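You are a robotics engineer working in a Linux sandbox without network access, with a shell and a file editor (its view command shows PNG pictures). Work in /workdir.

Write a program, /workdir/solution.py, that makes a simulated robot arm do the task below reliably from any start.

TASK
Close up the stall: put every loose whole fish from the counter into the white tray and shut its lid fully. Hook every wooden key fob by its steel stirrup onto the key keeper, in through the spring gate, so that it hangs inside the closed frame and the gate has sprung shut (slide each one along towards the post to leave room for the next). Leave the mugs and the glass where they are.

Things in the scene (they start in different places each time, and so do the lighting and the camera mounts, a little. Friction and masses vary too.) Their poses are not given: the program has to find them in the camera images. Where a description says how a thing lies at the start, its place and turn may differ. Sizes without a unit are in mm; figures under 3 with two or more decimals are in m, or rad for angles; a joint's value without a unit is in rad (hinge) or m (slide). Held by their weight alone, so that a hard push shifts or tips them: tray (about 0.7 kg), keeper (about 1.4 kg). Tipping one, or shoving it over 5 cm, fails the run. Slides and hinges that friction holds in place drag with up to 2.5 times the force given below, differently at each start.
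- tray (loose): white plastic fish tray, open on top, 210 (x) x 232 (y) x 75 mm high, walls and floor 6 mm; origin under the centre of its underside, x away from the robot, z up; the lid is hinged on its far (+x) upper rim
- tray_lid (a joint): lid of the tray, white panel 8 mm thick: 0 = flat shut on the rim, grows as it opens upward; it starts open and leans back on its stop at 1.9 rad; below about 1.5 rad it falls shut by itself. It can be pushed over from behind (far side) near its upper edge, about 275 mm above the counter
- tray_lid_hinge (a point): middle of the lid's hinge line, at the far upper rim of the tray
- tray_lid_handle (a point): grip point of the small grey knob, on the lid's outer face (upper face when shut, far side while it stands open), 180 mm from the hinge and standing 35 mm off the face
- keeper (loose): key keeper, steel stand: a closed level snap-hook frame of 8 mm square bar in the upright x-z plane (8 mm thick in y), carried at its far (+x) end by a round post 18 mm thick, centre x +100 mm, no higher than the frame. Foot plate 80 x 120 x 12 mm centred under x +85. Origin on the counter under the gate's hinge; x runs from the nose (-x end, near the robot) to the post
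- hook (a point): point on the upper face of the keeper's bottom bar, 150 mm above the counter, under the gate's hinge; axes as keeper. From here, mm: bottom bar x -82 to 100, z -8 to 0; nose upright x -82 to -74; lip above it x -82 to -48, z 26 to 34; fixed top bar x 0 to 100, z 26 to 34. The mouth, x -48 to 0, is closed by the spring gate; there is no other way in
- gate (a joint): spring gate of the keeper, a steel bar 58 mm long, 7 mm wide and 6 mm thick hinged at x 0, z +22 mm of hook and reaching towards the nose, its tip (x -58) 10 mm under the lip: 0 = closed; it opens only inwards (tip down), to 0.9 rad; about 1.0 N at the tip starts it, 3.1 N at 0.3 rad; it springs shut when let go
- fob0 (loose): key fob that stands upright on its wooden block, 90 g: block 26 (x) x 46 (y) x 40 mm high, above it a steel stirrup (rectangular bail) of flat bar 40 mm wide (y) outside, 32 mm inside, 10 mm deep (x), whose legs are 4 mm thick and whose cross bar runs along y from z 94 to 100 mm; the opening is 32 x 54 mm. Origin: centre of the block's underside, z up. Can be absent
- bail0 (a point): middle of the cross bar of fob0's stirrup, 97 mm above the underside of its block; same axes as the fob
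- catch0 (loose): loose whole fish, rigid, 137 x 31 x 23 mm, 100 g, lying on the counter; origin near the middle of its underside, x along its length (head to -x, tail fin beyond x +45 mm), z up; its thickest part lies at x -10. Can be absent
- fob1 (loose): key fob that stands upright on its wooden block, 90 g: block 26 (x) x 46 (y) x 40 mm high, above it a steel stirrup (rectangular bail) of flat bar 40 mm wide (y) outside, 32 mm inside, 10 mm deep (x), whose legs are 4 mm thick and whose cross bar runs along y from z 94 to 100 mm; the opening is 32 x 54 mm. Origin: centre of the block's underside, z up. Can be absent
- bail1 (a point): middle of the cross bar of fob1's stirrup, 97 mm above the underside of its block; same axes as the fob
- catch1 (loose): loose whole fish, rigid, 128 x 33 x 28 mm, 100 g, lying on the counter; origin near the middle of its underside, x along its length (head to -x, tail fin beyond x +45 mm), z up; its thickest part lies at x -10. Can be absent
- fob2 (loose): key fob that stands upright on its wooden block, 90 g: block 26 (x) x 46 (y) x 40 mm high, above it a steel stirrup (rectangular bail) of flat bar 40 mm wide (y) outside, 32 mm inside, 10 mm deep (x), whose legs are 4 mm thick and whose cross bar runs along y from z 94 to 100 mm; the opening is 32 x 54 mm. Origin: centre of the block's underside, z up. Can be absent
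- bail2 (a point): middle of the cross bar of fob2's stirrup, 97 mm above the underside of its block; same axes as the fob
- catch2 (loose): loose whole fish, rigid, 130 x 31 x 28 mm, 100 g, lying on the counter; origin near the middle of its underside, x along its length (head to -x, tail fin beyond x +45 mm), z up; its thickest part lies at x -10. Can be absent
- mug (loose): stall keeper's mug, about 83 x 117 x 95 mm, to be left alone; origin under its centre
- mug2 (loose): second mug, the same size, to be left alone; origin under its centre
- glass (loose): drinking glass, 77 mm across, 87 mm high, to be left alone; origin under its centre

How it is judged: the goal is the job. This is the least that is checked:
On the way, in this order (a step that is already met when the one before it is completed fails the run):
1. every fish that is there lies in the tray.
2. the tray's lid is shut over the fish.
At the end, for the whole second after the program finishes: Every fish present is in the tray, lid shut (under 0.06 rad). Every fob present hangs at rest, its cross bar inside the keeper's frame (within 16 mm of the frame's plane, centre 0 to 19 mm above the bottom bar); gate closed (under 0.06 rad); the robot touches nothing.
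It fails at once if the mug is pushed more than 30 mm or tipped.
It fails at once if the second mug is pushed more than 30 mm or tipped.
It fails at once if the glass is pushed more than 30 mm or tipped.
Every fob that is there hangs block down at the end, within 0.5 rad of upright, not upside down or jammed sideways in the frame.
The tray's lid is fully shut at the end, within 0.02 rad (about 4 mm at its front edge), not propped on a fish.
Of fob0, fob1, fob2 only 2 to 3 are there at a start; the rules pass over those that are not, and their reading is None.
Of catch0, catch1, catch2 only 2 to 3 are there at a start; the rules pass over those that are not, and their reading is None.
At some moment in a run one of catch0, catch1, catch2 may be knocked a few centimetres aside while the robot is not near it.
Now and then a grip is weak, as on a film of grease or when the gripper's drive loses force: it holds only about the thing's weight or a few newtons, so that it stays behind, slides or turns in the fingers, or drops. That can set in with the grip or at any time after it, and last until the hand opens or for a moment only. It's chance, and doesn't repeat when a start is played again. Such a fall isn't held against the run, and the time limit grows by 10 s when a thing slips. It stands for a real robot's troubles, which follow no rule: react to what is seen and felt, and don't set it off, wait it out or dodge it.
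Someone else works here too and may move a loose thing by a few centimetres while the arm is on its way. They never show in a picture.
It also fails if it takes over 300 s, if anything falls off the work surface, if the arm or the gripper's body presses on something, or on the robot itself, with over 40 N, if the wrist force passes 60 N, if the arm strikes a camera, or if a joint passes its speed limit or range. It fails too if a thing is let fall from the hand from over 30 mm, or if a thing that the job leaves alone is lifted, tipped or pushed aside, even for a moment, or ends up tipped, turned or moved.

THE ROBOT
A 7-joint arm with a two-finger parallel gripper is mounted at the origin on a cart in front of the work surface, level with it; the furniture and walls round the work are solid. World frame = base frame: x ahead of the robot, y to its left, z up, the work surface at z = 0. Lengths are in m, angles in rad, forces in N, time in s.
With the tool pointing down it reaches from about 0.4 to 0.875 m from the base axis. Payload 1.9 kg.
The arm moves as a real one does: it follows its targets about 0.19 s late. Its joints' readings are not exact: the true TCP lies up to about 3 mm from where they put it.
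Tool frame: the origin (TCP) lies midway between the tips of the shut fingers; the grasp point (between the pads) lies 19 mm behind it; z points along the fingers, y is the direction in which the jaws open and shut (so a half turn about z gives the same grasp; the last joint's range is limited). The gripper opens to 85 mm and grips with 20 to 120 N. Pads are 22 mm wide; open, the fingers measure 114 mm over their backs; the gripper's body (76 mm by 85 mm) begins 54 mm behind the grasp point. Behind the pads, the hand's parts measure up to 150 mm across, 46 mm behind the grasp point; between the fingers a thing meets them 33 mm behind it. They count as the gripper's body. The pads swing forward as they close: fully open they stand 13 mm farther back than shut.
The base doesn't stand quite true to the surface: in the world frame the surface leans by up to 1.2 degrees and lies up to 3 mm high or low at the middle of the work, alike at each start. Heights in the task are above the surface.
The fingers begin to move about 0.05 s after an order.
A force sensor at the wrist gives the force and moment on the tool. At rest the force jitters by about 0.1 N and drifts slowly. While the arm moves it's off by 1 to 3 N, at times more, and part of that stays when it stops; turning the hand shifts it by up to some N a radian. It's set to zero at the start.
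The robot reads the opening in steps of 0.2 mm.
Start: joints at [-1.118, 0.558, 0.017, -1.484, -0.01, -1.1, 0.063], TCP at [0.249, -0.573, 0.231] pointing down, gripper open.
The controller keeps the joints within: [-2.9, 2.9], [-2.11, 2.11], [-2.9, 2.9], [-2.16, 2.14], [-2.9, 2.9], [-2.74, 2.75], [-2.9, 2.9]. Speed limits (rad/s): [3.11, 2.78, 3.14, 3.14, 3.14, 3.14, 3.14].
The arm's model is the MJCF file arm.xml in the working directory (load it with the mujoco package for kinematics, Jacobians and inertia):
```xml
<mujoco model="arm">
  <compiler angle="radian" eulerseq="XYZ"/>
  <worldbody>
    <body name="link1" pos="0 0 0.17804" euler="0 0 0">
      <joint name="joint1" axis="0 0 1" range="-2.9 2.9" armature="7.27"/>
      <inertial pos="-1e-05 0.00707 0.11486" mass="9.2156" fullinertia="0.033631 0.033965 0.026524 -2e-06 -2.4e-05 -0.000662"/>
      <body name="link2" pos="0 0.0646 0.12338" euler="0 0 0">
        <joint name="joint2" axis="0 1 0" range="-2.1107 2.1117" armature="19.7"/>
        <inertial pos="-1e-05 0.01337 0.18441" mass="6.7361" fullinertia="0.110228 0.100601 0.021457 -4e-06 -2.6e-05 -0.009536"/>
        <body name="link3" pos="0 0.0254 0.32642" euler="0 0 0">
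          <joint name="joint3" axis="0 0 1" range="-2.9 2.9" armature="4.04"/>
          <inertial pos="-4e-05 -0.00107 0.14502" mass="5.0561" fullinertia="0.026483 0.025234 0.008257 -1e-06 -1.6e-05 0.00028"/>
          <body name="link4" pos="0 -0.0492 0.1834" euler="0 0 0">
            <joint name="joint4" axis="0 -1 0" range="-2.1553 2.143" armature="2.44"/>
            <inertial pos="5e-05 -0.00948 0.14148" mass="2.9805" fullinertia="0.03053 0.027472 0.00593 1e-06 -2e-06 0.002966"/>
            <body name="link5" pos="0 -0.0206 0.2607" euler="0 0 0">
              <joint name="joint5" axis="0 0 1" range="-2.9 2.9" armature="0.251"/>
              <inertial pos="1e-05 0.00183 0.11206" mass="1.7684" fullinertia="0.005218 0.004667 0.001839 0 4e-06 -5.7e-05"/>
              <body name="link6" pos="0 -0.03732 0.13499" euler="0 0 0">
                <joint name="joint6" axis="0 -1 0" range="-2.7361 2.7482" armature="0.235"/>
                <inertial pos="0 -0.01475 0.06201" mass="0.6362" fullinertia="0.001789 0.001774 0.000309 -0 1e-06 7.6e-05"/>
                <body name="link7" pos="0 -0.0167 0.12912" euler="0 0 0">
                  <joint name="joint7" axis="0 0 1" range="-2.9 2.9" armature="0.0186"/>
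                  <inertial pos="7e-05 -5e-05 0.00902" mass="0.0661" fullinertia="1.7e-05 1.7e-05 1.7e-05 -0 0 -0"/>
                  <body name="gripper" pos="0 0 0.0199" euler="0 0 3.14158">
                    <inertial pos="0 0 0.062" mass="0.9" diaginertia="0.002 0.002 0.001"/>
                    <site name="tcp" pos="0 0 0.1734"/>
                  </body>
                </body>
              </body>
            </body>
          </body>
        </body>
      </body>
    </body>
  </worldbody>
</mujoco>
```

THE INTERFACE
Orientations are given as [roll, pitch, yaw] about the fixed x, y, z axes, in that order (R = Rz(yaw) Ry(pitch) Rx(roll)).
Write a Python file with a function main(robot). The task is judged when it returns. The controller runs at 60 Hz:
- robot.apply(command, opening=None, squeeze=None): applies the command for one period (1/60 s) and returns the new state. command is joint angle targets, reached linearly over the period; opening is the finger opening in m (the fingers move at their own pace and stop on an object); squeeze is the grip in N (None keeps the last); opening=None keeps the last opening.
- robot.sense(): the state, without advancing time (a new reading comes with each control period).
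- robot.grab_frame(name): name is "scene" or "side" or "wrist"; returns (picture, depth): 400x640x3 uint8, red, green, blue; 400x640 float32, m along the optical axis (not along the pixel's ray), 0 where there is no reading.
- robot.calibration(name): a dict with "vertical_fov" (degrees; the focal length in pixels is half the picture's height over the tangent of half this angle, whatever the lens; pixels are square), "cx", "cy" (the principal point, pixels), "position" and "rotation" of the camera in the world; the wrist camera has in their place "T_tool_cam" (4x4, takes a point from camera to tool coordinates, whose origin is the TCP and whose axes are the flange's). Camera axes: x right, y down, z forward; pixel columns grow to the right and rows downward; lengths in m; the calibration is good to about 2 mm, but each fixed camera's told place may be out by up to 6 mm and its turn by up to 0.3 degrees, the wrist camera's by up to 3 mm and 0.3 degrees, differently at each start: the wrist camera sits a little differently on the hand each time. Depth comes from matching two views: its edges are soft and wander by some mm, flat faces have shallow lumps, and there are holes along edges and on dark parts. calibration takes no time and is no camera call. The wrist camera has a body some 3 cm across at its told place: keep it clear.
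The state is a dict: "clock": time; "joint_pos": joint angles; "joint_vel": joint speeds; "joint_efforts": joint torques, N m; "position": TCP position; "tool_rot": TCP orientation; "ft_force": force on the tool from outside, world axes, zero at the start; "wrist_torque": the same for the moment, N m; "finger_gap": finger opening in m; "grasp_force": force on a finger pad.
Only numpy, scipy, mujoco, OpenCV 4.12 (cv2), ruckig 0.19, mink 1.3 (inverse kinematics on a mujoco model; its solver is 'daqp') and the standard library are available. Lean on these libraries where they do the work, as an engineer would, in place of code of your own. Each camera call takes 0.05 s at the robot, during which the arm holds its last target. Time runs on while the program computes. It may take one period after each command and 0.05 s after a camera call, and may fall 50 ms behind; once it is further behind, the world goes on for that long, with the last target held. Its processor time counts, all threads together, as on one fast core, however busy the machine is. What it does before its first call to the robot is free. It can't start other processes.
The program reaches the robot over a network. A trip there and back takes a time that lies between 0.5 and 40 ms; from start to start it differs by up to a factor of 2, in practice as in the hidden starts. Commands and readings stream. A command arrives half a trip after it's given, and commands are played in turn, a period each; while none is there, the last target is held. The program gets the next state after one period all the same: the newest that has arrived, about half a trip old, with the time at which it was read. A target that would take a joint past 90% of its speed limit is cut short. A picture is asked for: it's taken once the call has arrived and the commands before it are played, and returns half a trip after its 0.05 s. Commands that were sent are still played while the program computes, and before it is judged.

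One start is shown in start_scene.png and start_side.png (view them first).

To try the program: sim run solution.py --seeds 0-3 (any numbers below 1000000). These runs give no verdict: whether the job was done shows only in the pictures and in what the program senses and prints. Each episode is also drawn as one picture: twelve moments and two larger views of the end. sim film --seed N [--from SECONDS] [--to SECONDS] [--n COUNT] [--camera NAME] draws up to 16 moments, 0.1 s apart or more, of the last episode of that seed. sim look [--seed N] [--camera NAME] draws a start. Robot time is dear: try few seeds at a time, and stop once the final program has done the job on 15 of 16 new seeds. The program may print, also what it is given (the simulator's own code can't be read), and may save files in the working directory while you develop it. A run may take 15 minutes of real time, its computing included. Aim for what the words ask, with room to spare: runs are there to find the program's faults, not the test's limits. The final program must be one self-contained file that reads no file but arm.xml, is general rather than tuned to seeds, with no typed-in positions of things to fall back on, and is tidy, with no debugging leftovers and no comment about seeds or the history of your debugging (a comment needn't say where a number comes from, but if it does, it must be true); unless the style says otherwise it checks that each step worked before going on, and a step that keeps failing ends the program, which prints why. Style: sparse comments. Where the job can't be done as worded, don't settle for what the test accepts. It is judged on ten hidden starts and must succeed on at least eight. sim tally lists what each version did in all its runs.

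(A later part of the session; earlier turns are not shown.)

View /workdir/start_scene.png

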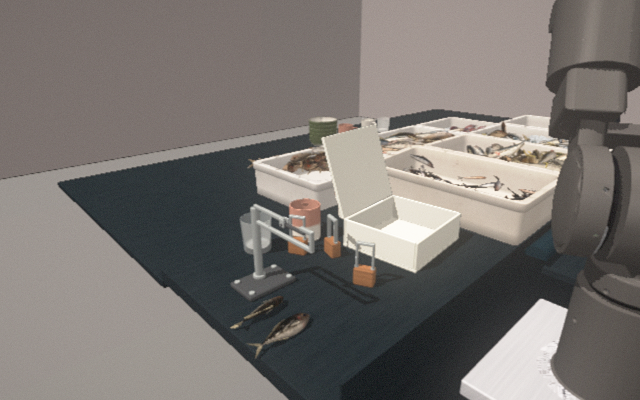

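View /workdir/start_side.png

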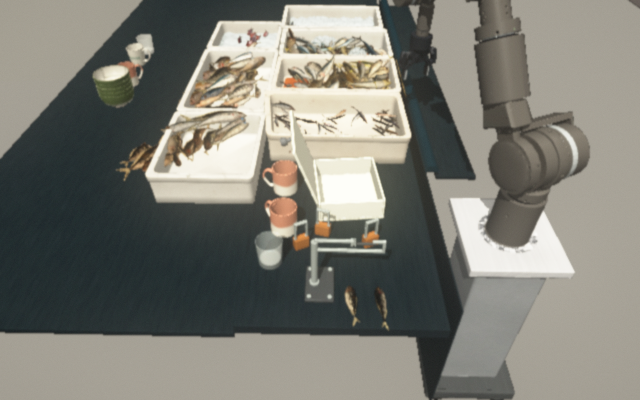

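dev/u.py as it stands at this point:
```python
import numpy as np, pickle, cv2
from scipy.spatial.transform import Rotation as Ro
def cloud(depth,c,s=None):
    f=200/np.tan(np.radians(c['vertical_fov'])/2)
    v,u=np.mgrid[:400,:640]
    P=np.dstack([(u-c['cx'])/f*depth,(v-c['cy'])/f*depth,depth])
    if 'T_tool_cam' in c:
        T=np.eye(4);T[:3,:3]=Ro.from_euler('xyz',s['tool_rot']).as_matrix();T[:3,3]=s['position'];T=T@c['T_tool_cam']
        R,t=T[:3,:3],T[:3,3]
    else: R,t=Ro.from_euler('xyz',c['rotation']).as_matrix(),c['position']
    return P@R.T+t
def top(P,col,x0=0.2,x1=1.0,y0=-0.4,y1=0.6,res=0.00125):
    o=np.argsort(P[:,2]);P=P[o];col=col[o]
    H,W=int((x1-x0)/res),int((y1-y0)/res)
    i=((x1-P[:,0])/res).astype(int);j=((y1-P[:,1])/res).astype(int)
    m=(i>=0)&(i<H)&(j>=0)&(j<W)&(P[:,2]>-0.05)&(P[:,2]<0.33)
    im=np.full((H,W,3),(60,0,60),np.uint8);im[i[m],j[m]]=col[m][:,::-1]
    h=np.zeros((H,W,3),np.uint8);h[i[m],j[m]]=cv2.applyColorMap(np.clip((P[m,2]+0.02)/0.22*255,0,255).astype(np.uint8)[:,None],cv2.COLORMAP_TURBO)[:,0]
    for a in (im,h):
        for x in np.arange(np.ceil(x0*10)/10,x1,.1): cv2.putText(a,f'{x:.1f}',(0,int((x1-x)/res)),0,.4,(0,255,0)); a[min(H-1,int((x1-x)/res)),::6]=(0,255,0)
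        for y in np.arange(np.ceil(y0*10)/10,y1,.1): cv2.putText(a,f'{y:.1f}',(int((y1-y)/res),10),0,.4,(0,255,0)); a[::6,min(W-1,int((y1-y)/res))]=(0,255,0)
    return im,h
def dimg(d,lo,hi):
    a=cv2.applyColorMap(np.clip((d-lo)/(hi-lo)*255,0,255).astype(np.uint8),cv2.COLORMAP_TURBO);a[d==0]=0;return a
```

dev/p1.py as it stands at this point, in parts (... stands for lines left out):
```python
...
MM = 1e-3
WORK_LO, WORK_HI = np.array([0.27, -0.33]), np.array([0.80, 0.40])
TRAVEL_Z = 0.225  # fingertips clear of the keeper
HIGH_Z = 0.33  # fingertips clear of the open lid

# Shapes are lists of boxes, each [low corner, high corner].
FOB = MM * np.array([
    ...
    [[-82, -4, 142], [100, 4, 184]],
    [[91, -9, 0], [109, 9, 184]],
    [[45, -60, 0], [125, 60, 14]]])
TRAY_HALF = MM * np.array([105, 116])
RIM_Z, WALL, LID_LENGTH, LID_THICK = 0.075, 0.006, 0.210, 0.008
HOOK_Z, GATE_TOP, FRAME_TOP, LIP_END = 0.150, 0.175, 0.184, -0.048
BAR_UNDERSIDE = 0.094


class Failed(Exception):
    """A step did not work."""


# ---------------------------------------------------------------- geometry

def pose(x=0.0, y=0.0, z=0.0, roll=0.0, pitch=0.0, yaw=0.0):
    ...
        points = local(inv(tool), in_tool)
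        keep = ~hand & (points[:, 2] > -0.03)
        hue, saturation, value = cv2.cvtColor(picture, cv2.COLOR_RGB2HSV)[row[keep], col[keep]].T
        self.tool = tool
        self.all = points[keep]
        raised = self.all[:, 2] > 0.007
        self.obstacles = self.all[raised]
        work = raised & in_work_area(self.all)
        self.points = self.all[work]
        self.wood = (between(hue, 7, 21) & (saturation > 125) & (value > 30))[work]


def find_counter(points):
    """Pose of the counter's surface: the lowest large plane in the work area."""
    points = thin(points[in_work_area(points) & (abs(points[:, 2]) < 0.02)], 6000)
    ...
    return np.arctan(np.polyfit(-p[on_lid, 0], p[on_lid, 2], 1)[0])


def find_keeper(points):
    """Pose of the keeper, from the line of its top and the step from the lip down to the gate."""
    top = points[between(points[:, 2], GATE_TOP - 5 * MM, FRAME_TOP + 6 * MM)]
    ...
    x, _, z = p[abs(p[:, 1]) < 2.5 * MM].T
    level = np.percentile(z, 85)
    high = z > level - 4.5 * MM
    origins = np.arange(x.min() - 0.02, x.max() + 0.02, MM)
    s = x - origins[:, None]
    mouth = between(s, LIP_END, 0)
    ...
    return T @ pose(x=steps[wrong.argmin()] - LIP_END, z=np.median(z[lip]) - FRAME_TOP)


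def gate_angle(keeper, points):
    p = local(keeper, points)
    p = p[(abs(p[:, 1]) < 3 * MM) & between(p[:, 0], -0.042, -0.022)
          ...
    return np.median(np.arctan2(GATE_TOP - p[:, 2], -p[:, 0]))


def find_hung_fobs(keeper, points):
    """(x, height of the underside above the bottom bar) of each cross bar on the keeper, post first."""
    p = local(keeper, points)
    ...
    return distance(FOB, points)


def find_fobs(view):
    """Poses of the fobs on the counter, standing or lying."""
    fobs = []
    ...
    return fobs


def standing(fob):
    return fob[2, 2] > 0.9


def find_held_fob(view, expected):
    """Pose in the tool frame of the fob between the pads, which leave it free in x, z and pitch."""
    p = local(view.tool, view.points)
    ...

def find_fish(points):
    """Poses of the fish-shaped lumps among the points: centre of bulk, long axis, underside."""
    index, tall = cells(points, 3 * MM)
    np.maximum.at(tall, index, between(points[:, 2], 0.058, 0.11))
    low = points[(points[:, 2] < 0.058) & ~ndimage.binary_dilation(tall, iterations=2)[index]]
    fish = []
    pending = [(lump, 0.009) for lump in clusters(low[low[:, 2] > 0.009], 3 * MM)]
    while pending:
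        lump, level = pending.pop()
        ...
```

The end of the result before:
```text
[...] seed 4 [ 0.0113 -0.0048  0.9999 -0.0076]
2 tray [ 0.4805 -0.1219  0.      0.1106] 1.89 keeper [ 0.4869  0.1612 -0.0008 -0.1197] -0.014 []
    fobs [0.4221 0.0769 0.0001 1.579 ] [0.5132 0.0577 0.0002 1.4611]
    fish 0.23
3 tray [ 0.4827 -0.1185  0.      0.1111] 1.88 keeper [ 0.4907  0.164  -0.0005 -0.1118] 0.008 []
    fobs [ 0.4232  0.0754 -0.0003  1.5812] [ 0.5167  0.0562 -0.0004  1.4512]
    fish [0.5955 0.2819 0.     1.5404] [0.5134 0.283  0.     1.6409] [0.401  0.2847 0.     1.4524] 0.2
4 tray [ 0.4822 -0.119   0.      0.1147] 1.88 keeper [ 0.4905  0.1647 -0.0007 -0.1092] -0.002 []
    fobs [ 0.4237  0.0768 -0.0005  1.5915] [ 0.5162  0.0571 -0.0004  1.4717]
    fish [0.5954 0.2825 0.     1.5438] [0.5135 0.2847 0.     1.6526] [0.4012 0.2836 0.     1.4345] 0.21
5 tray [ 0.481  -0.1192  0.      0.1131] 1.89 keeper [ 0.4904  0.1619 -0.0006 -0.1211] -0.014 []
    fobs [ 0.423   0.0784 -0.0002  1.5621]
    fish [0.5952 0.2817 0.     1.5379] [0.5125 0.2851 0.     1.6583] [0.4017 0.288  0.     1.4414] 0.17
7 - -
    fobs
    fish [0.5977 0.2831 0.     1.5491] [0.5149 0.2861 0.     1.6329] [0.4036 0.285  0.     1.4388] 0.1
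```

```bash
cd /workdir; python -c "
import sys;sys.path.insert(0,'dev')
from u import *
rows=[]
for i,k in ((2,3),(2,5),(4,3),(3,5)):
  d=pickle.load(open(f'data/s{i}.pkl','rb'));im=d[k][1][0]
  h,s,v=cv2.split(cv2.cvtColor(im,cv2.COLOR_RGB2HSV));m=(h>7)&(h<21)&(s>125)&(v>30)
  a=im[:270,:,::-1];b=np.dstack([np.clip(h*6.,0,255),s,m*255]).astype(np.uint8)[:270]
  rows.append(np.hstack([a,b]))
cv2.imwrite('pics/b.png',np.vstack(rows))
"
```

View /workdir/pics/b.png

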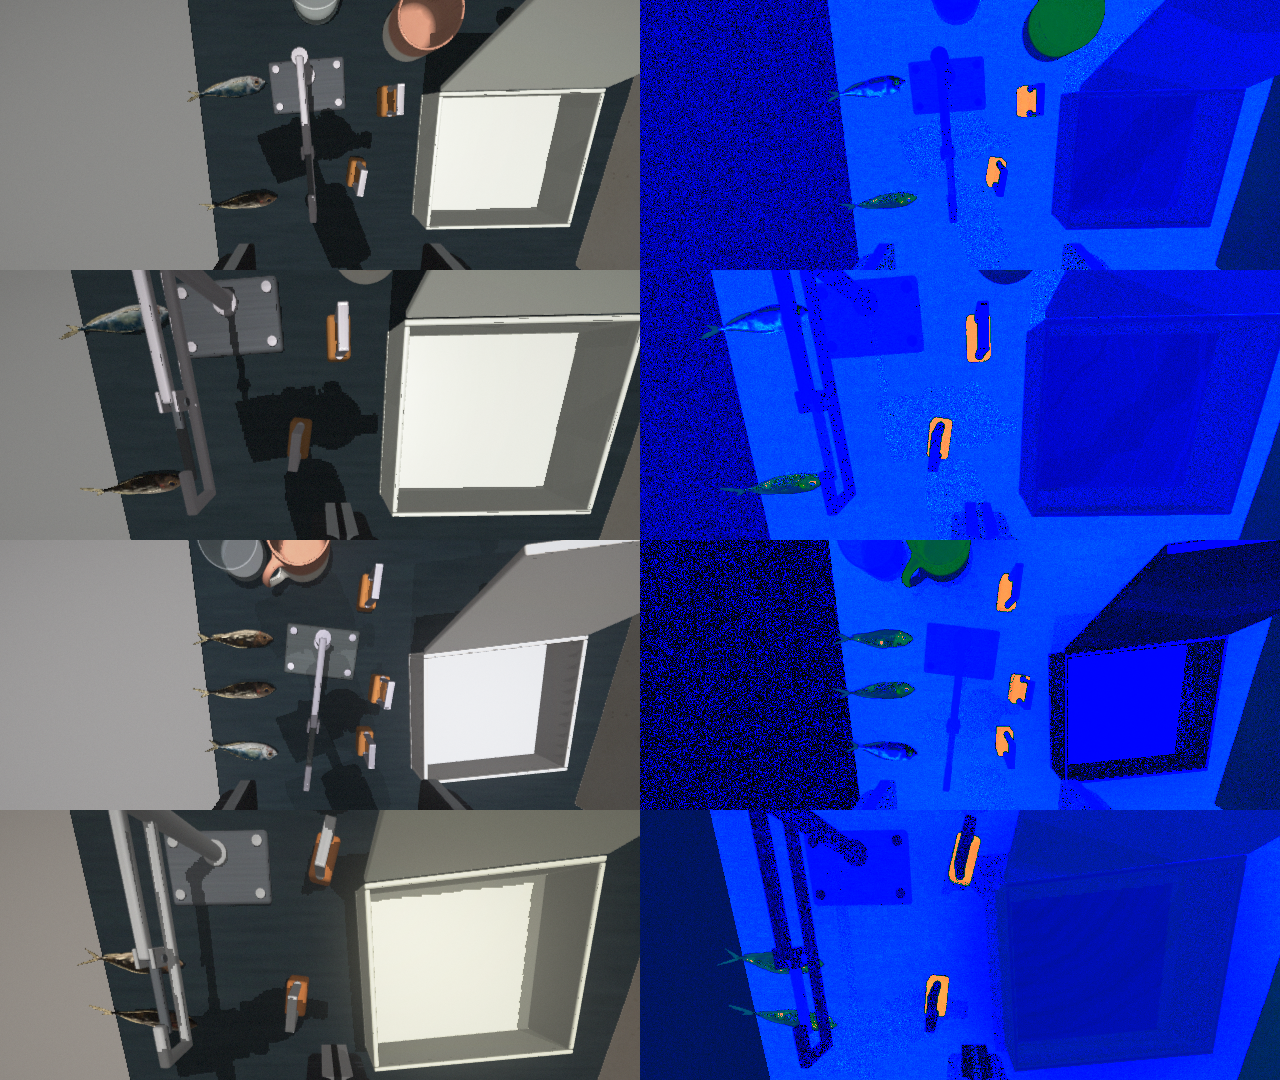

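```bash
cd /workdir; python - <<'E'
s=open('dev/p1.py').read()
a=s.index('def find_fobs(view)');b=s.index('def standing(fob)')
s=s[:a]+'''def fob_guesses(points, wood):
    """Sets of rough fob poses: one set for each upright cross bar and for each patch of wood."""
    for bar in clusters(points[between(points[:, 2], 0.094, 0.106)], least=20):
        centre, sides, angle = cv2.minAreaRect(bar[:, :2].astype(np.float32))
        if 0.028 < max(sides) < 0.05 and min(sides) < 0.018:
            yield [pose(*centre, yaw=np.radians(angle + 90 * k)) for k in range(2)]
    rests = (0.02, pose()), (0.013, pose(pitch=np.pi / 2)), (0.023, pose(roll=np.pi / 2))
    for patch in clusters(wood):
        top = np.percentile(patch[:, 2], 90)
        face = patch[patch[:, 2] > top - 8 * MM, :2]
        centre, sides, angle = cv2.minAreaRect(face.astype(np.float32))
        if 0.025 < max(sides) < 0.065:
            yield [pose(*centre, top - half, yaw=np.radians(angle + 90 * k)) @ rest @ pose(z=-0.02)
                   for half, rest in rests for k in range(4)]


def find_fobs(points, wood):
    """Poses of the fobs that stand or lie among the points."""
    fobs = []
    for guesses in fob_guesses(points, wood):
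        block = (guesses[0] @ pose(z=0.02))[:3, 3]
        if any(fob_surface(local(F, block[None]))[0] < 0 for F in fobs):
            continue
        near = thin(points[np.linalg.norm(points - block, axis=1) < 0.095], 4000)
        T = max(guesses, key=lambda G: (abs(fob_surface(local(G, near))) < 3 * MM).sum())
        free = ("x", "y", "z", "yaw") if standing(T) else ("x", "y", "z", "roll", "pitch", "yaw")
        T = refine(fob_surface, near, T, free)
        on_block = (abs(distance(FOB[:1], local(T, wood))) < 2.5 * MM).sum()
        on_bar = (abs(distance(FOB[1:2], local(T, near))) < 2.5 * MM).sum()
        if on_block >= 30 and on_bar >= 5 and all(apart(T, F)[0] > 0.02 for F in fobs):
            fobs.append(T)
    return fobs


'''+s[b:]
s=s.replace('''        self.wood = (between(hue, 7, 21) & (saturation > 125) & (value > 30))[work]''','''        self.wood = self.all[work & between(hue, 7, 21) & (saturation > 125) & (value > 30)]''')
s=s.replace("x.max() + 0.02, MM)","x.max() + 0.06, MM)")
s=s.replace('''    index, tall = cells(points, 3 * MM)
    np.maximum.at(tall, index, between(points[:, 2], 0.058, 0.11))
''','''    index, tall = cells(points, 3 * MM)
    for vessel in clusters(points[between(points[:, 2], 0.058, 0.11)], least=15):
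        outline = np.array(cells(vessel, 3 * MM)[0][::-1], np.int32).T.copy()
        cv2.fillConvexPoly(tall, cv2.convexHull(outline), 1)
''')
s+='''

def tray_contents(tray, points):
    """Points of what lies in the tray, in the tray's frame, and the number of fish they amount to."""
    p = local(tray, points[over_tray(tray, points, -WALL - 4 * MM)])
    p = p[p[:, 2] < RIM_Z]
    floor = np.percentile(p[:, 2], 25)
    p = p[p[:, 2] > floor + 6 * MM] + [0, 0, WALL - floor]
    index, grid = cells(local(inv(tray), p), 3 * MM)
    np.maximum.at(grid, index, p[:, 2] - WALL)
    return p, grid.sum() * (3 * MM) ** 2 / FISH_VOLUME


# ---------------------------------------------------------------- arm

def hand_boxes(opening):
    """The hand in the tool frame, drawn out backwards so that it covers the approach as well."""
    inner, back = opening / 2, -0.33
    boxes = [[[-0.040, -0.045, back], [0.040, 0.045, -0.073]],
             [[-0.020, -0.072, back], [0.020, 0.072, -0.066]],
             [[0.030, -0.030, back], [0.090, 0.012, -0.122]],
             [[-0.055, -0.055, back], [0.055, 0.055, -0.170]]]
    for half, thick, front in ((0.012, 0.015, 0.0), (0.020, 0.036, -0.040)):
        boxes += [[[-half, inner, back], [half, inner + thick, front]],
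                  [[-half, -inner - thick, back], [half, -inner, front]]]
    return np.array(boxes)


def backed_off(T):
    return T @ pose(z=-0.05)


def clearance(T, opening, obstacles):
    """Room left round the open hand on its way from above to the pose T."""
    boxes = hand_boxes(opening)
    corners = np.array([c for box in boxes[:4] for c in itertools.product(*box.T)])
    room = local(inv(T), corners)[:, 2].min()
    stops = [T] if T[2, 2] < -0.99 else [T] + [pose(z=z) @ backed_off(T) for z in np.arange(0.03, 0.18, 0.03)]
    for stop in stops:
        p = local(stop, obstacles)
        p = p[(abs(p[:, :2]) < 0.11).all(axis=1) & (p[:, 2] < 0.02)]
        if len(p) > 3:
            room = min(room, np.partition(distance(boxes, p), 2)[2])
    return room


def sparse(points, size=3 * MM):
    keys = np.round(points / size).astype(np.int64) @ [1 << 40, 1 << 20, 1]
    return points[np.unique(keys, return_index=True)[1]]


class Arm:
    JOINT_SPEED = 1.8

    def __init__(self, robot):
        self.robot = robot
        model = mujoco.MjModel.from_xml_path("arm.xml")
        self.configuration = mink.Configuration(model)
        self.tcp = mink.FrameTask("tcp", "site", position_cost=1.0, orientation_cost=0.5, lm_damping=1e-4)
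        self.posture = mink.PostureTask(model, cost=np.array([0, 0, 0.004, 0, 0.001, 0, 0]) + 1e-4)
        self.posture.set_target(np.array([0, 0.4, 0, -1.6, 0, -1.1, 0]))
        self.limits = [mink.ConfigurationLimit(model, min_distance_from_limits=0.04)]
        self.calibration = robot.calibration("wrist")
        self.counter = np.eye(4)
        self.state = robot.sense()
        self.q = np.array(self.state["joint_pos"])
        self.held = None  # finger gap on the thing in the hand

    @property
    def gap(self):
        return self.state["finger_gap"]

    @property
    def tool(self):
        return self.forward(self.q)

    def forward(self, q):
        self.configuration.update(q)
        return inv(self.counter) @ self.configuration.get_transform_frame_to_world("tcp", "site").as_matrix()

    def follow(self, q, goal, fractions):
        """Joint angles along the straight line to the goal, or None if the arm can't stay on it."""
        start = self.forward(q)
        yaws = yaw_of(start), yaw_of(goal)
        leans = [Rotation.from_matrix((pose(yaw=-yaw) @ T)[:3, :3]) for yaw, T in zip(yaws, (start, goal))]
        f = np.asarray(fractions)[:, None]
        line = np.tile(np.eye(4), (len(f), 1, 1))
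        line[:, :3, 3] = start[:3, 3] + f * (goal - start)[:3, 3]
        line[:, :3, :3] = (Rotation.from_euler("z", yaws[0] + f * (yaws[1] - yaws[0])) * leans[0]
                           * Rotation.from_rotvec(f * (leans[0].inv() * leans[1]).as_rotvec())).as_matrix()
        path = []
        for T in self.counter @ line:
            self.tcp.set_target(mink.SE3.from_matrix(T))
            for _ in range(12):
                step = mink.solve_ik(self.configuration, [self.tcp, self.posture], 1.0, "daqp",
                                     damping=1e-4, limits=self.limits)
                self.configuration.integrate_inplace(step, 1.0)
                error = np.linalg.norm(self.tcp.compute_error(self.configuration) * [1, 1, 1, 0.2, 0.2, 0.2])
                if error < 0.2 * MM:
                    break
            if error > 2 * MM:
                return None
            path.append(self.configuration.q)
        return np.array(path)

    def can_reach(self, goals):
        q = self.q
        for goal in goals:
            path = self.follow(q, goal, np.linspace(0.05, 1, 20))
            if path is None:
                return False
            q = path[-1]
        return True

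    def move(self, goal, speed=0.4, force=25.0, settle=True):
        """Move in a straight line; returns False if stopped by a contact. A lost grip raises Failed."""
        length, angle = apart(self.tool, goal)
        gentle = self.held is not None
        limits = InputParameter(1)
        limits.target_position = [1.0]
        span = max(length, 0.25 * angle, 1e-4)
        limits.max_velocity = [min(speed / max(length, 1e-4), 1.4 / max(angle, 1e-4))]
        limits.max_acceleration = [(0.8 if gentle else 1.5) / span]
        limits.max_jerk = [(5.0 if gentle else 10.0) / span]
        profile = Trajectory(1)
        Ruckig(1).calculate(limits, profile)
        times = np.linspace(0, profile.duration, int(profile.duration / DT) + 2)[1:]
        path = self.follow(self.q, goal, [profile.at_time(t)[0][0] for t in times])
        if path is None:
            raise Failed(f"the arm can't reach {goal[:3, 3].round(2)}")
        rest = np.array(self.state["ft_force"])
        for q in self.paced(path, settle):
            self.q = q
            self.state = self.robot.apply(q)
            if np.linalg.norm(self.state["ft_force"] - rest) > force:
                self.halt()
                return False
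            if self.held is not None and self.gap < 0.6 * self.held:
                self.halt()
                self.held = None
                raise Failed("it slipped out of the fingers")
        return True

    def paced(self, path, settle):
        """Targets along the path within the joint speed, then at its end until the arm has caught up."""
        for q in path:
            yield from np.linspace(self.q, q, int(abs(q - self.q).max() / (self.JOINT_SPEED * DT)) + 2)[1:]
        for k in range(60 if settle else 8):
            if k > 10 and abs(self.state["joint_vel"]).max() < 0.008:
                return
            yield self.q

    def halt(self):
        here = np.array(self.state["joint_pos"])
        for q in self.paced([here], True):
            self.q = q
            self.state = self.robot.apply(q)

    def go(self, goal, **options):
        if not self.move(goal, **options):
            raise Failed("the hand ran into something")

    def wait(self, seconds):
        for _ in range(round(seconds / DT)):
            self.state = self.robot.apply(self.q)

    def fingers(self, opening, squeeze=None, wait=True):
        self.held = None
        self.state = self.robot.apply(self.q, opening=opening, squeeze=squeeze)
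        for k in range(15 if wait else 0):
            before = self.gap
            self.wait(0.12)
            if k and abs(self.gap - before) < 0.3 * MM:
                break

    def grip(self, squeeze, narrowest, widest):
        self.fingers(0.0, squeeze)
        if not narrowest < self.gap < widest:
            raise Failed(f"the fingers closed to {self.gap / MM:.0f} mm")
        self.held = self.gap

    def look(self):
        picture, depth = self.robot.grab_frame("wrist")
        self.wait(DT)
        tool = inv(self.counter) @ pose(*self.state["position"], *self.state["tool_rot"])
        return View(picture, depth, self.calibration, tool, self.gap)


# ---------------------------------------------------------------- the job

class Job:
    def __init__(self, robot):
        self.arm = Arm(robot)
        self.tray = self.keeper = None
        self.lid_open = True
        self.contents = np.empty((0, 3))
        self.stowed = 0
        self.fish, self.fobs = [], []
        self.fixtures = self.bare = None
        self.opening = 0.085
        self.picked_at = None

    def run(self):
        self.arm.go(at_height(self.arm.tool, HIGH_Z + 0.03), settle=False)
        self.survey()
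        self.fish_count, self.fob_count = len(self.fish), len(self.fobs)
        print(f"found {self.fish_count} fish and {self.fob_count} fobs")
        self.repeat("stowing the fish", self.fish_step, tries=6)
        self.repeat("shutting the lid", self.lid_step, tries=3)
        self.repeat("hooking the fobs", self.fob_step, tries=7)
        self.arm.wait(1.5)
        print("done")

    def repeat(self, name, step, tries):
        """Take steps until one reports that nothing is left to do; look afresh after a failed one."""
        failures = 0
        while True:
            if self.arm.state["clock"] > TIME_LIMIT:
                raise Failed(f"{name}: out of time")
            try:
                if step():
                    return
            except Failed as reason:
                failures += 1
                print(f"{self.arm.state['clock']:.0f} s, {name}: {reason}")
                self.withdraw()
                if failures == tries:
                    raise Failed(f"{name} failed {tries} times, last because {reason}") from None
                self.survey()

    def withdraw(self):
        """Put back whatever is in the hand and rise clear."""
        arm = self.arm
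        if arm.held is not None:
            try:
                if np.linalg.norm((arm.tool - self.picked_at)[:2, 3]) > 0.04:
                    self.travel(at_height(self.picked_at, CLEAR_Z))
                self.lower(self.picked_at)
            except Failed as reason:
                print(f"putting it back: {reason}")
                if arm.held is not None:
                    raise
        arm.fingers(self.opening)
        if arm.tool[2, 3] < TRAVEL_Z:
            self.rise()

    # ------------------------------------------------------------ looking

    def survey(self):
        arm = self.arm
        arm.fingers(0.085, wait=False)
        stops = SURVEY if arm.tool[1, 3] < 0.1 else SURVEY[::-1]
        views = []
        for stop in stops:
            self.travel(down(*stop))
            views.append(arm.look())
        if self.tray is None:
            arm.counter = find_counter(np.vstack([thin(view.all, 30000) for view in views]))
            for view in views:
                view.level(arm.counter)
        if stops is not SURVEY:
            views.reverse()
        if self.lid_open:
            self.see_tray(views[0])
        self.keeper = find_keeper(self.off_tray(views[1].points))
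        self.fish, self.fobs = [], []
        for view in views[::-1]:
            self.fobs += [T for T in self.fobs_in(view) if all(apart(T, F)[0] > 0.02 for F in self.fobs)]
        for view in views[::-1] if self.lid_open else []:
            self.fish += [T for T in self.fish_in(view) if all(along_fish(F, T) for F in self.fish)]
        fixtures = sparse(np.vstack([view.obstacles for view in views]))
        self.fixtures = without(without(fixtures, FOB, self.fobs), FISH, self.fish)
        self.bare = sparse(np.vstack([view.all[abs(view.all[:, 2]) < 5 * MM] for view in views]), 0.01)

    def see_tray(self, view):
        self.tray = find_tray(view.points)
        self.contents, amount = tray_contents(self.tray, view.points)
        self.stowed = round(amount)

    def off_tray(self, points):
        p = local(self.tray, points)
        lid = self.lid_open & (p[:, 2] > RIM_Z) & (abs(p[:, 1]) < 0.122) & between(p[:, 0], 0, 0.23)
        return points[~(over_tray(self.tray, points, 4 * MM) & (p[:, 2] < 0.087)) & ~lid]

    def fobs_in(self, view):
        hanging = distance(HANGING, local(self.keeper, view.wood)) < 0
        return find_fobs(self.off_tray(view.points), view.wood[~hanging])

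    def fish_in(self, view):
        points = without(self.off_tray(view.points), KEEPER, [self.keeper])
        return find_fish(without(points, FOB, self.fobs))

    def obstacles(self, view):
        return np.vstack([self.fixtures, sparse(view.obstacles)])

    # ------------------------------------------------------------ moving

    def travel(self, goal):
        """Go to a pose over the work, round or over the open lid."""
        arm = self.arm
        start = arm.tool
        route = [goal]
        if self.tray is not None and self.lid_open and not self.passes_lid(start, goal):
            front = self.tray @ pose(-0.01, np.sign(local(self.tray, (start + goal)[:3, 3] / 2)[1]) * 0.17)
            via = down(front[0, 3], front[1, 3], goal[2, 3], yaw_of(goal))
            if self.passes_lid(start, via) and self.passes_lid(via, goal):
                route = [via, goal]
            else:
                top = max(HIGH_Z + 0.07 * (arm.held is not None), start[2, 3], goal[2, 3])
                route = [at_height(start, top), at_height(goal, top), goal]
        for stop in route:
            arm.go(stop, settle=stop is goal)

    def passes_lid(self, start, goal):
        p = local(self.tray, np.linspace(start[:3, 3], goal[:3, 3], 30))
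        beside = distance(OPEN_LID, p * [1, 1, 0]) > 0.09
        return (beside | (p[:, 2] > HIGH_Z - 0.02)).all()

    def rise(self, z=TRAVEL_Z):
        arm = self.arm
        if arm.tool[2, 2] > -0.99:
            arm.go(backed_off(arm.tool), speed=0.1, settle=False)
        arm.go(at_height(arm.tool, z), speed=0.3, settle=False)

    def lower(self, goal):
        """Go down to a pose, the last part slowly and only until the load meets something."""
        self.arm.go(pose(z=0.02) @ goal, speed=0.25, force=15.0)
        self.arm.move(goal, speed=0.03, force=6.0)

    def choose(self, options, obstacles):
        """The reachable (pose, opening, penalty) that leaves the hand the most room."""
        centre = options[0][0][:3, 3]
        obstacles = obstacles[np.linalg.norm(obstacles[:, :2] - centre[:2], axis=1) < 0.2]
        ranked = []
        for T, opening, penalty in sorted(options, key=lambda option: option[2]):
            if any(score >= AMPLE - penalty for score, _, _ in ranked):
                break
            room = min(clearance(T, opening, obstacles), AMPLE)
            if room > 2 * MM and self.arm.can_reach([at_height(backed_off(T), TRAVEL_Z), T]):
                ranked.append((room - penalty, T, opening))
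        if not ranked:
            raise Failed("there is no room for the hand")
        return max(ranked, key=lambda option: option[0])[1:]

    def close_in(self, thing, find, grasps, above):
        """Bring the open fingers round a thing, finding it again on the way down."""
        arm = self.arm
        grasp, self.opening = self.choose(grasps(thing), self.fixtures)
        arm.fingers(0.085, wait=False)
        self.travel(down(*grasp[:2, 3], TRAVEL_Z, yaw_of(grasp)))
        for _ in range(3):
            view = arm.look()
            thing = nearest(find(view), thing)
            grasp, self.opening = self.choose(grasps(thing), self.obstacles(view))
            ready = grasp @ pose(z=-above)
            arm.fingers(self.opening, wait=False)
            self.travel(at_height(ready, TRAVEL_Z))
            arm.go(ready, speed=0.25, force=15.0)
            seen = nearest(find(arm.look()), thing)
            shift = seen[:3, 3] - thing[:3, 3]
            if np.linalg.norm(shift) < 0.008:
                self.picked_at = pose(*shift[:2]) @ grasp
                arm.go(self.picked_at @ pose(z=-above), settle=False)
                arm.go(self.picked_at, speed=0.06, force=10.0)
                return inv(grasp) @ thing
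            arm.go(at_height(ready, TRAVEL_Z))
        raise Failed("it does not stay where it was seen")

    # ------------------------------------------------------------ fish

    def fish_step(self):
        if not self.fish:
            self.survey()
        if self.fish:
            self.stow(self.fish.pop(int(np.argmin([T[0, 3] for T in self.fish]))))
            return False
        if self.stowed < self.fish_count:
            raise Failed(f"only {self.stowed} of {self.fish_count} fish are in the tray, and no other is in sight")
        return True

    def stow(self, fish):
        arm = self.arm
        in_hand = self.close_in(fish, self.fish_in, fish_grasps, above=0.065)
        arm.grip(40, 0.015, 0.045)
        arm.go(backed_off(arm.tool), speed=0.1)
        arm.go(at_height(arm.tool, TRAVEL_Z), speed=0.3, settle=False)
        x, y, floor = self.free_place()
        self.travel(self.tray @ down(x, y, TRAVEL_Z))
        view = arm.look()
        self.tray = find_tray(view.points)
        droop = max(0.06 * abs(in_hand[2, 0]) + 0.003, fish_overhang(view))
        arm.go(self.tray @ down(x, y, 0.17), speed=0.25, settle=False)
        self.lower(self.tray @ down(x, y, floor + droop + 0.002))
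        self.opening = arm.gap + 0.014
        arm.fingers(self.opening)
        self.rise(0.14)
        arm.fingers(0.085, wait=False)
        arm.go(self.tray @ down(-0.01, 0, TRAVEL_Z + 0.02))
        before = self.stowed
        self.see_tray(arm.look())
        if self.stowed <= before:
            raise Failed("the fish is not to be seen in the tray")

    def free_place(self):
        """(x, y, height) in the tray of the lowest of three lengthwise lanes."""
        def height(y):
            under = self.contents[abs(self.contents[:, 1] - y) < 0.02, 2]
            return np.percentile(under, 95) if len(under) > 40 else WALL

        y = min((-0.046, 0.046, 0.0), key=height)
        return -0.004, y, height(y)

    # ------------------------------------------------------------ lid

    def lid_step(self):
        arm = self.arm
        angle = self.see_lid()
        if angle > 1.2:
            self.push_lid(angle)
            angle = self.see_lid()
        if LID_SHUT < angle <= 1.2:
            self.press_lid(angle)
            angle = self.see_lid()
        if angle > LID_SHUT:
            raise Failed(f"the lid is still {angle:.2f} rad open")
        self.survey()
        return True

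    def see_lid(self):
        self.travel(self.tray @ down(0.03, 0, HIGH_Z))
        view = self.arm.look()
        angle = lid_angle(self.tray, view.points)
        self.lid_open = angle > 0.2
        if angle > 1.2:
            self.tray = find_tray(view.points)
        return angle

    def push_lid(self, angle):
        """Push the lid over from behind with the shut fingers, beside the knob."""
        arm = self.arm
        hinge = self.tray @ pose(TRAY_HALF[0], 0, RIM_Z)
        side = 0.055 * np.sign(local(hinge, np.zeros(3))[1])
        behind, z = 0.04 - LID_LENGTH * np.cos(angle), LID_LENGTH * np.sin(angle) - 0.022
        arm.fingers(0.0, 40, wait=False)
        arm.go(hinge @ down(behind, side, HIGH_Z - RIM_Z))
        arm.go(hinge @ down(behind, side, z), speed=0.08, force=10.0)
        arm.go(hinge @ down(-0.065, side, z), speed=0.07, force=12.0)
        arm.fingers(0.085, wait=False)
        arm.go(at_height(arm.tool, HIGH_Z))

    def press_lid(self, angle):
        arm = self.arm
        hinge = self.tray @ pose(TRAY_HALF[0], 0, RIM_Z)
        x = -0.16 * np.cos(angle)
        arm.fingers(0.0, 40, wait=False)
        arm.go(hinge @ down(x, 0.07, HIGH_Z - RIM_Z))
        arm.go(hinge @ down(x, 0.07, 0.16 * np.sin(angle) + 0.04), speed=0.2, force=10.0)
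        arm.move(hinge @ down(x, 0.07, LID_THICK), speed=0.02, force=10.0)
        arm.go(at_height(arm.tool, HIGH_Z))
        arm.fingers(0.085)

    # ------------------------------------------------------------ fobs

    def fob_step(self):
        bars, gate = self.see_keeper()
        slot = LAST_SLOT
        for x, height in bars:
            if height > INSIDE or x < slot - 0.015:
                self.take_on_keeper(x, height, slot)
                return False
            slot = x - SLOT_PITCH
        if gate > GATE_SHUT:
            raise Failed("the gate has not sprung shut")
        if not self.fobs and len(bars) < FOBS_AT_MOST:
            self.survey()
        if not self.fobs:
            if len(bars) < self.fob_count:
                raise Failed(f"only {len(bars)} of {self.fob_count} fobs hang, and no other is in sight")
            return True
        order = [(not standing(T), abs(local(self.keeper, T[:3, 3])[1])) for T in self.fobs]
        fob = self.fobs.pop(order.index(min(order)))
        if standing(fob):
            self.hook(fob, slot)
        else:
            self.stand_up(fob)
            self.survey()
        return False

    def see_keeper(self):
        self.arm.fingers(0.085, wait=False)
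        self.travel(self.keeper @ down(-0.02, 0, 0.26))
        view = self.arm.look()
        self.keeper = find_keeper(view.points)
        return find_hung_fobs(self.keeper, view.points), gate_angle(self.keeper, view.points)

    def bar_at(self, x, height, in_hand):
        """Tool pose that puts the held cross bar at x, with its underside so high above the bottom bar."""
        return self.keeper @ pose(x, 0, HOOK_Z + height - BAR_UNDERSIDE) @ inv(in_hand)

    def check_hold(self, view, in_hand, tolerance):
        seen = find_held_fob(view, in_hand)
        if seen is None:
            raise Failed("the fob is not where it was gripped")
        shift, turn = apart(seen @ pose(z=0.097), in_hand @ pose(z=0.097))
        if shift > tolerance or turn > 25 * tolerance:
            raise Failed(f"the fob has moved in the fingers by {shift / MM:.0f} mm and {turn:.2f} rad")
        return seen

    def hook(self, fob, slot):
        arm = self.arm
        in_hand = self.close_in(fob, self.fobs_in, fob_grasps, above=0.045)
        if in_hand[0, 0] < 0:
            in_hand = in_hand @ pose(yaw=np.pi)
        arm.grip(60, 0.036, 0.044)
        arm.go(pose(z=0.012) @ arm.tool, speed=0.05)
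        in_hand = self.check_hold(arm.look(), in_hand, 0.008)
        arm.go(at_height(arm.tool, CARRY_Z), speed=0.3, settle=False)
        side = np.copysign(0.075, local(self.keeper, arm.tool[:3, 3])[1])
        arm.go(at_height(self.keeper @ pose(-0.105, side) @ inv(in_hand), CARRY_Z))
        self.keeper = find_keeper(arm.look().points)
        arm.go(at_height(self.bar_at(BEFORE_NOSE, OVER_LIP, in_hand), CARRY_Z), settle=False)
        arm.go(self.bar_at(BEFORE_NOSE, OVER_LIP, in_hand), speed=0.15, force=10.0)
        view = arm.look()
        self.keeper = find_keeper(view.points)
        in_hand = self.check_hold(view, in_hand, 0.006)
        arm.go(self.bar_at(BEFORE_NOSE + 0.008, OVER_LIP, in_hand), settle=False)
        self.work_in(in_hand, slot, [(MOUTH, OVER_LIP), (MOUTH, UNDER_LIP), (PAST_GATE, PASSING)])

    def take_on_keeper(self, x, height, slot):
        """Grip a fob that is threaded on the keeper but not yet in its place, and carry on from there."""
        arm = self.arm
        in_hand = inv(fob_grasp(0))
        self.opening = 0.072
        arm.fingers(self.opening, wait=False)
        self.picked_at = self.bar_at(x, height, in_hand)
        arm.go(at_height(self.picked_at, TRAVEL_Z))
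        arm.go(self.picked_at, speed=0.08, force=10.0)
        arm.grip(60, 0.036, 0.044)
        in_hand = self.check_hold(arm.look(), in_hand, 0.012)
        if height < INSIDE:
            stages = [(x, PASSING)]
        elif height < UNDER_LIP + 0.007 and x < LIP_END + 0.004:
            stages = [(x, UNDER_LIP), (PAST_GATE, PASSING)]
        else:
            stages = [(x, OVER_LIP), (MOUTH, OVER_LIP), (MOUTH, UNDER_LIP), (PAST_GATE, PASSING)]
        self.work_in(in_hand, slot, stages)

    def work_in(self, in_hand, slot, stages):
        """Lead the cross bar through the stages, see the gate shut over it, slide it along and let go."""
        arm = self.arm
        try:
            for x, height in stages:
                arm.go(self.bar_at(x, height, in_hand), speed=0.05, force=12.0)
                view = arm.look()
                self.check_hold(view, in_hand, 0.003)
            for extra in (0.0015, 0.003, None) if x < LIP_END else ():
                if gate_angle(self.keeper, view.points) < GATE_SHUT:
                    break
                if extra is None:
                    raise Failed("the gate does not spring past the cross bar")
                arm.go(self.bar_at(PAST_GATE - extra, PASSING, in_hand), speed=0.02, force=12.0)
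                view = arm.look()
            arm.go(self.bar_at(slot, PASSING, in_hand), speed=0.08, force=10.0)
            arm.move(self.bar_at(slot, 0.001, in_hand), speed=0.02, force=6.0)
        except Failed:
            self.let_go_on_keeper(in_hand)
            raise
        arm.fingers(self.opening)
        self.rise()

    def let_go_on_keeper(self, in_hand):
        """Release a threaded fob where it is borne by the frame, with the gate's spring unloaded."""
        arm = self.arm
        seen = find_held_fob(arm.look(), in_hand) if arm.held is not None else None
        if seen is not None:
            x, _, z = local(self.keeper, (arm.tool @ seen @ pose(z=BAR_UNDERSIDE))[:3, 3])
            if x < -0.078:
                arm.go(self.bar_at(BEFORE_NOSE, z - HOOK_Z, seen), speed=0.05)
                return
            if LIP_END + 0.004 < x < 0 and z > HOOK_Z + INSIDE:
                arm.move(pose(z=GATE_TOP + MM - z) @ arm.tool, speed=0.05, force=10.0)
        arm.fingers(self.opening)

    def stand_up(self, fob):
        """Set a fallen fob upright, or failing that lay it where the next try has room."""
        arm = self.arm
        self.travel(down(*fob[:2, 3], CLEAR_Z))
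        view = arm.look()
        fob = nearest(self.fobs_in(view), fob)
        obstacles = sparse(self.obstacles(view), 5 * MM)
        grasp, place, self.opening, width = self.plan_stand_up(fob, obstacles)
        arm.fingers(self.opening, wait=False)
        self.travel(at_height(backed_off(grasp), CLEAR_Z))
        arm.go(backed_off(grasp), speed=0.2, force=12.0)
        arm.go(grasp, speed=0.05, force=10.0)
        self.picked_at = grasp
        arm.grip(70, width - 0.005, width + 0.005)
        self.rise(CLEAR_Z)
        self.travel(at_height(place, CLEAR_Z))
        self.lower(place)
        arm.fingers(self.opening)
        self.rise(CLEAR_Z)

    def plan_stand_up(self, fob, obstacles):
        """(grasp, place, opening, width): the hand leans one way to grip and the other way to set down."""
        block = (fob @ pose(z=0.02))[:3, 3]
        lying = pose(*block, yaw=np.arctan2(fob[1, 2], fob[0, 2]))
        flat = abs(fob[2, 0]) > abs(fob[2, 1])
        half = 0.013 if flat else 0.023
        holds = [(0.0, 0.046), (0.052, 0.04)] if flat else [(0.0, 0.026)]
        others = without(obstacles, FOB, [fob])
        spots = self.free_spots(others, block)
        for lean in np.radians([45, 30, 15, 0, -20]):
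            for (along, width), flip in itertools.product(holds, (0, np.pi)):
                opening = width + 0.024
                hold = lying_grasp(half, along, lean, flip)
                grasp = lying @ hold
                route = [at_height(backed_off(grasp), CLEAR_Z), backed_off(grasp), grasp]
                if clearance(grasp, opening, obstacles) < 4 * MM or not self.arm.can_reach(route):
                    continue
                for spot, yaw in itertools.product(spots, np.arange(8) * np.pi / 4):
                    if lean > 0:
                        needed = [pose(*spot, 0.021, pitch=-np.pi / 2, yaw=yaw) @ hold]
                    else:
                        laid = pose(*spot, half + MM, yaw=yaw)
                        needed = [laid @ hold, laid @ lying_grasp(half, 0.0, np.pi / 4, np.pi)]
                    if all(clearance(T, opening, others) > AMPLE
                           and self.arm.can_reach([route[0], at_height(T, CLEAR_Z), T, backed_off(T)])
                           for T in needed):
                        return grasp, needed[0], opening, width
        raise Failed("there is no room to stand the fallen fob up")

    def free_spots(self, obstacles, near):
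        """A few places with bare counter all round them, the roomiest and nearest first."""
        index, bare = cells(self.bare[in_work_area(self.bare)], 0.01)
        bare[index] = 1
        bare = ndimage.binary_closing(bare, iterations=3)
        bare[cells(obstacles[in_work_area(obstacles)], 0.01)[0]] = False
        room = ndimage.distance_transform_edt(bare) * 0.01
        spots = WORK_LO + (np.argwhere(room >= 0.045) + 0.5) * 0.01
        cost = 0.1 * np.linalg.norm(spots - near[:2], axis=1) - room[room >= 0.045]
        chosen = []
        for spot in spots[np.argsort(cost)]:
            if np.linalg.norm(spot) > 0.42 and all(np.linalg.norm(spot - other) > 0.06 for other in chosen):
                chosen.append(spot)
        return chosen[:5]


def without(points, boxes, poses):
    for T in poses:
        p = local(T, points)
        near = np.flatnonzero((abs(p[:, :2]) < abs(boxes).max() + 0.01).all(axis=1))
        points = np.delete(points, near[distance(boxes, p[near]) < 5 * MM], axis=0)
    return points


def nearest(found, expected):
    close = [T for T in found if apart(T, expected)[0] < 0.07]
    if not close:
        raise Failed("it is no longer where it was seen")
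    return min(close, key=lambda T: apart(T, expected)[0])


def along_fish(fish, other):
    x, y, _ = abs(local(fish, other[:3, 3]))
    return x > 0.06 or y > 0.02


def fish_overhang(view):
    """How far the held fish reaches down past the fingertips."""
    p = local(view.tool, view.points)
    p = p[(abs(p[:, 1]) < 0.02) & (np.linalg.norm(p - [0, 0, -0.01], axis=1) < 0.1)]
    if len(p) < 100:
        raise Failed("the fish is not in the hand")
    return np.percentile(p[:, 2], 99)


def fish_grasps(fish):
    options = []
    for flip, tilt, along, opening in itertools.product(
            (0, np.pi), (0, 0.3, -0.3), (0, 0.015, -0.015, 0.03, -0.03), (0.062, 0.046)):
        T = fish @ pose(along, 0, 0.003 + 0.011 * abs(tilt), pitch=tilt, yaw=flip) @ down(0, 0, 0)
        penalty = 0.015 * abs(tilt) + 0.15 * abs(along) + 0.02 * (0.062 - opening)
        options.append((T, opening, penalty + 0.0005 * abs(yaw_of(T) - 0.5)))
    return options


def fob_grasp(tilt):
    """Tool pose in the fob's frame: from above, the pads on the outside of the stirrup's legs."""
    return pose(z=BAR_UNDERSIDE, pitch=tilt) @ down(0, 0, -0.018)


def fob_grasps(fob):
    options = []
    for flip, tilt, opening in itertools.product((0, np.pi), (0, 0.2, -0.2), (0.064, 0.052)):
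        T = fob @ pose(yaw=flip) @ fob_grasp(tilt)
        options.append((T, opening, 0.025 * abs(tilt) + 0.02 * (0.064 - opening) + 0.0005 * abs(yaw_of(T) + 0.5)))
    return options


def lying_grasp(half_height, along, lean, flip):
    """Tool pose relative to a fallen fob's block (x towards the stirrup), the fingertips off the counter."""
    depth = min(0.014, (half_height - 0.002 - 0.011 * abs(np.sin(lean))) / np.cos(lean))
    return pose(x=along, pitch=lean) @ down(0, 0, -depth, flip)


def main(robot):
    try:
        Job(robot).run()
    except Failed as reason:
        print(f"stopped: {reason}")
'''
s=s.replace('''HIGH_Z = 0.33  # fingertips clear of the open lid
''','''CARRY_Z = 0.21  # a held fob clear of the other fobs and the lid's knob
CLEAR_Z = 0.29  # a held fob or a leaning hand clear of the keeper
HIGH_Z = 0.33  # fingertips clear of the open lid
SURVEY = (0.52, -0.13, 0.36), (0.59, 0.11, 0.36), (0.55, 0.28, 0.33)
AMPLE = 0.010  # room round the hand beyond which more is no better
TIME_LIMIT = 285
''')
s=s.replace('''TRAY_HALF =''','''HANGING = MM * np.array([[[-110, -45, 50], [110, 45, 200]]])
OPEN_LID = MM * np.array([[[145, -116, -1], [220, 116, 1]]])
FISH = MM * np.array([[[-80, -18, 0], [80, 18, 35]]])
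FISH_VOLUME = 55e-6
TRAY_HALF =''',1)
s=s.replace('''BAR_UNDERSIDE = 0.094
''','''BAR_UNDERSIDE = 0.094
LID_SHUT, GATE_SHUT = 0.016, 0.05
FOBS_AT_MOST = 3

# The cross bar's way in: places along the keeper, and heights of its underside above the bottom bar.
BEFORE_NOSE, MOUTH, PAST_GATE, LAST_SLOT, SLOT_PITCH = -0.112, -0.038, -0.0655, 0.070, 0.032
OVER_LIP, UNDER_LIP, INSIDE, PASSING = 0.040, 0.016, 0.010, 0.005
''')
s=s.replace('''        self.wood = self.all[work & between(hue, 7, 21) & (saturation > 125) & (value > 30)]''','''        self.wood = self.all[work & between(hue, 7, 21) & (saturation > 125) & (value > 30)]''')
a=s.index("        self.tool = tool\n");b=s.index("def find_counter")
s=s[:a]+'''        self.tool, self.all = tool, points[keep]
        self.brown = between(hue, 7, 21) & (saturation > 125) & (value > 30)
        self.sort()

    def sort(self):
        raised = self.all[:, 2] > 0.007
        work = raised & in_work_area(self.all)
        self.obstacles, self.points, self.wood = self.all[raised], self.all[work], self.all[work & self.brown]

    def level(self, counter):
        self.tool, self.all = inv(counter) @ self.tool, local(counter, self.all)
        self.sort()


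'''+s[b:]
open('solution.py','w').write(s)
E
cat > dev/log.py <<'E'

import pickle as _pk, time as _tm
np.set_printoptions(precision=4,suppress=True,linewidth=200)
_L=[];_F=[];_A={}
def _t(): return f"[{_A['a'].state['clock']:.1f}]"
def _f(T): return None if T is None else np.r_[T[:3,3],yaw_of(T)]
_VI=View.__init__
def _vi(s,p,d,c,tool,gap):
    _L.append((_A['a'].state['clock'],p,d.astype(np.float32),c,tool,gap));_VI(s,p,d,c,tool,gap)
View.__init__=_vi
_AI=Arm.__init__
def _ai(s,r): _AI(s,r);_A['a']=s
Arm.__init__=_ai
def _wrap(n,fmt):
    g=globals()[n]
    def w(*a,**k):
        r=g(*a,**k)
        if VERBOSE: print(_t(),f'#{len(_L)-1}',n,fmt(r))
        return r
    globals()[n]=w
VERBOSE=True
_wrap('find_keeper',_f);_wrap('gate_angle',lambda r:round(r,3));_wrap('lid_angle',lambda r:round(r,4))
_wrap('find_hung_fobs',lambda r:np.array(r).tolist() and np.array(r).ravel())
_wrap('tray_contents',lambda r:round(r[1],2));_wrap('fish_overhang',lambda r:round(r,4))
_wrap('find_held_fob',lambda T:None if T is None else np.r_[(T@pose(z=.097))[:3,3],T[0,2]])
_CH=Job.choose
def _ch(s,o,ob):
    r=_CH(s,o,ob)
    if VERBOSE and ob is not s.fixtures: print(_t(),'choose',_f(r[0]),'tilt',round(np.arccos(-r[0][2,2]-1e-12),2),r[1],'room',round(clearance(r[0],r[1],ob),4))
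    return r
Job.choose=_ch
_main=main
class _R:
    def __init__(s,r): s.r=r
    def __getattr__(s,n): return getattr(s.r,n)
    def apply(s,*a,**k):
        st=s.r.apply(*a,**k);_F.append(np.r_[st['clock'],st['position'],st['ft_force'],st['finger_gap'],st['grasp_force'],st['joint_pos']]);return st
def main(robot):
    try: _main(_R(robot))
    finally:
        n=f"data/run_{robot.calibration('scene')['position'][0]:.5f}.pkl"[:-4].replace('-','').replace('0.','')+'.pkl'
        print(_t(),n);_pk.dump((_L,np.array(_F)),open(n,'wb'))
E
cat solution.py dev/log.py > dev/run.py; sim run dev/run.py --seeds 0
```

```text
seed 0: stopped at 95.68 s: the program stopped with an error, or used up its computing time (95.68 s, 5.94 s of it while the program computed)
  peaks (forces smoothed over 0.04 s; joint_speed as a share of its limit): {'wrist_N': 22.42, 'joint_speed': 0.4}; upsets: ['catch0 knocked at 52.8 s']
  printed:
    Traceback (most recent call last):
      File "/workdir/dev/run.py", line 1127, in main
        print(_t(),n);_pk.dump((_L,np.array(_F)),open(n,'wb'))
                      ~~~~~~~~^^^^^^^^^^^^^^^^^^^^^^^^^^^^^^^^
    OSError: [Errno 27] File too large
    [6.0] #2 tray_contents 0.0
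    [6.0] #2 find_keeper [ 0.5575  0.1711 -0.0008  0.0121]
    found 3 fish and 3 fobs
    [8.8] choose [0.4133 0.2656 0.003  1.6506] tilt 0.0 0.062 room 0.0096
    [18.2] #5 fish_overhang -0.0029
    [24.2] #6 tray_contents 0.71
    [26.8] choose [0.5216 0.2861 0.003  1.8379] tilt 0.0 0.062 room 0.008
    [36.0] #9 fish_overhang -0.0026
    [42.0] #10 tray_contents 1.58
    [44.4] choose [0.5979 0.2697 0.003  1.5245] tilt 0.0 0.062 room 0.0143
    [53.6] #13 fish_overhang -0.0026
    [59.5] #14 tray_contents 2.42
    59 s, stowing the fish: the fish is not to be seen in the tray
    [64.2] #17 tray_contents 2.32
    [64.2] #17 find_keeper [ 0.5572  0.171  -0.0003  0.0124]
    [67.9] #20 tray_contents 2.28
    [67.9] #20 find_keeper [ 0.5576  0.1709 -0.0005  0.0109]
    68 s, stowing the fish: there is no room for the hand
    [72.7] #23 tray_contents 2.23
    [72.7] #23 find_keeper [ 0.5578  0.1712 -0.0006  0.0121]
    [76.4] #26 tray_contents 2.3
    [76.4] #26 find_keeper [ 0.5575  0.1709 -0.0005  0.0112]
    76 s, stowing the fish: there is no room for the hand
    [81.2] #29 tray_contents 2.21
    [81.2] #29 find_keeper [ 0.5575  0.1712 -0.0006  0.0125]
    [85.0] #32 tray_contents 2.27
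    [85.0] #32 find_keeper [ 0.5575  0.1711 -0.0005  0.0121]
    85 s, stowing the fish: only 2 of 3 fish are in the tray, and no other is in sight
    [89.6] #35 tray_contents 2.25
    [89.6] #35 find_keeper [ 0.5573  0.1714 -0.0006  0.0114]
    90 s, stowing the fish: there is no room for the hand
    [94.3] #38 tray_contents 2.24
    [94.3] #38 find_keeper [ 0.5567  0.1709 -0.0005  0.0119]
    94 s, stowing the fish: there is no room for the hand
    stopped: stowing the fish failed 6 times, last because there is no room for the hand
    [95.7] data/run_05643.pkl
seed 0 drawn, picture: /workdir/pics/film_7_0.png
1 run
```

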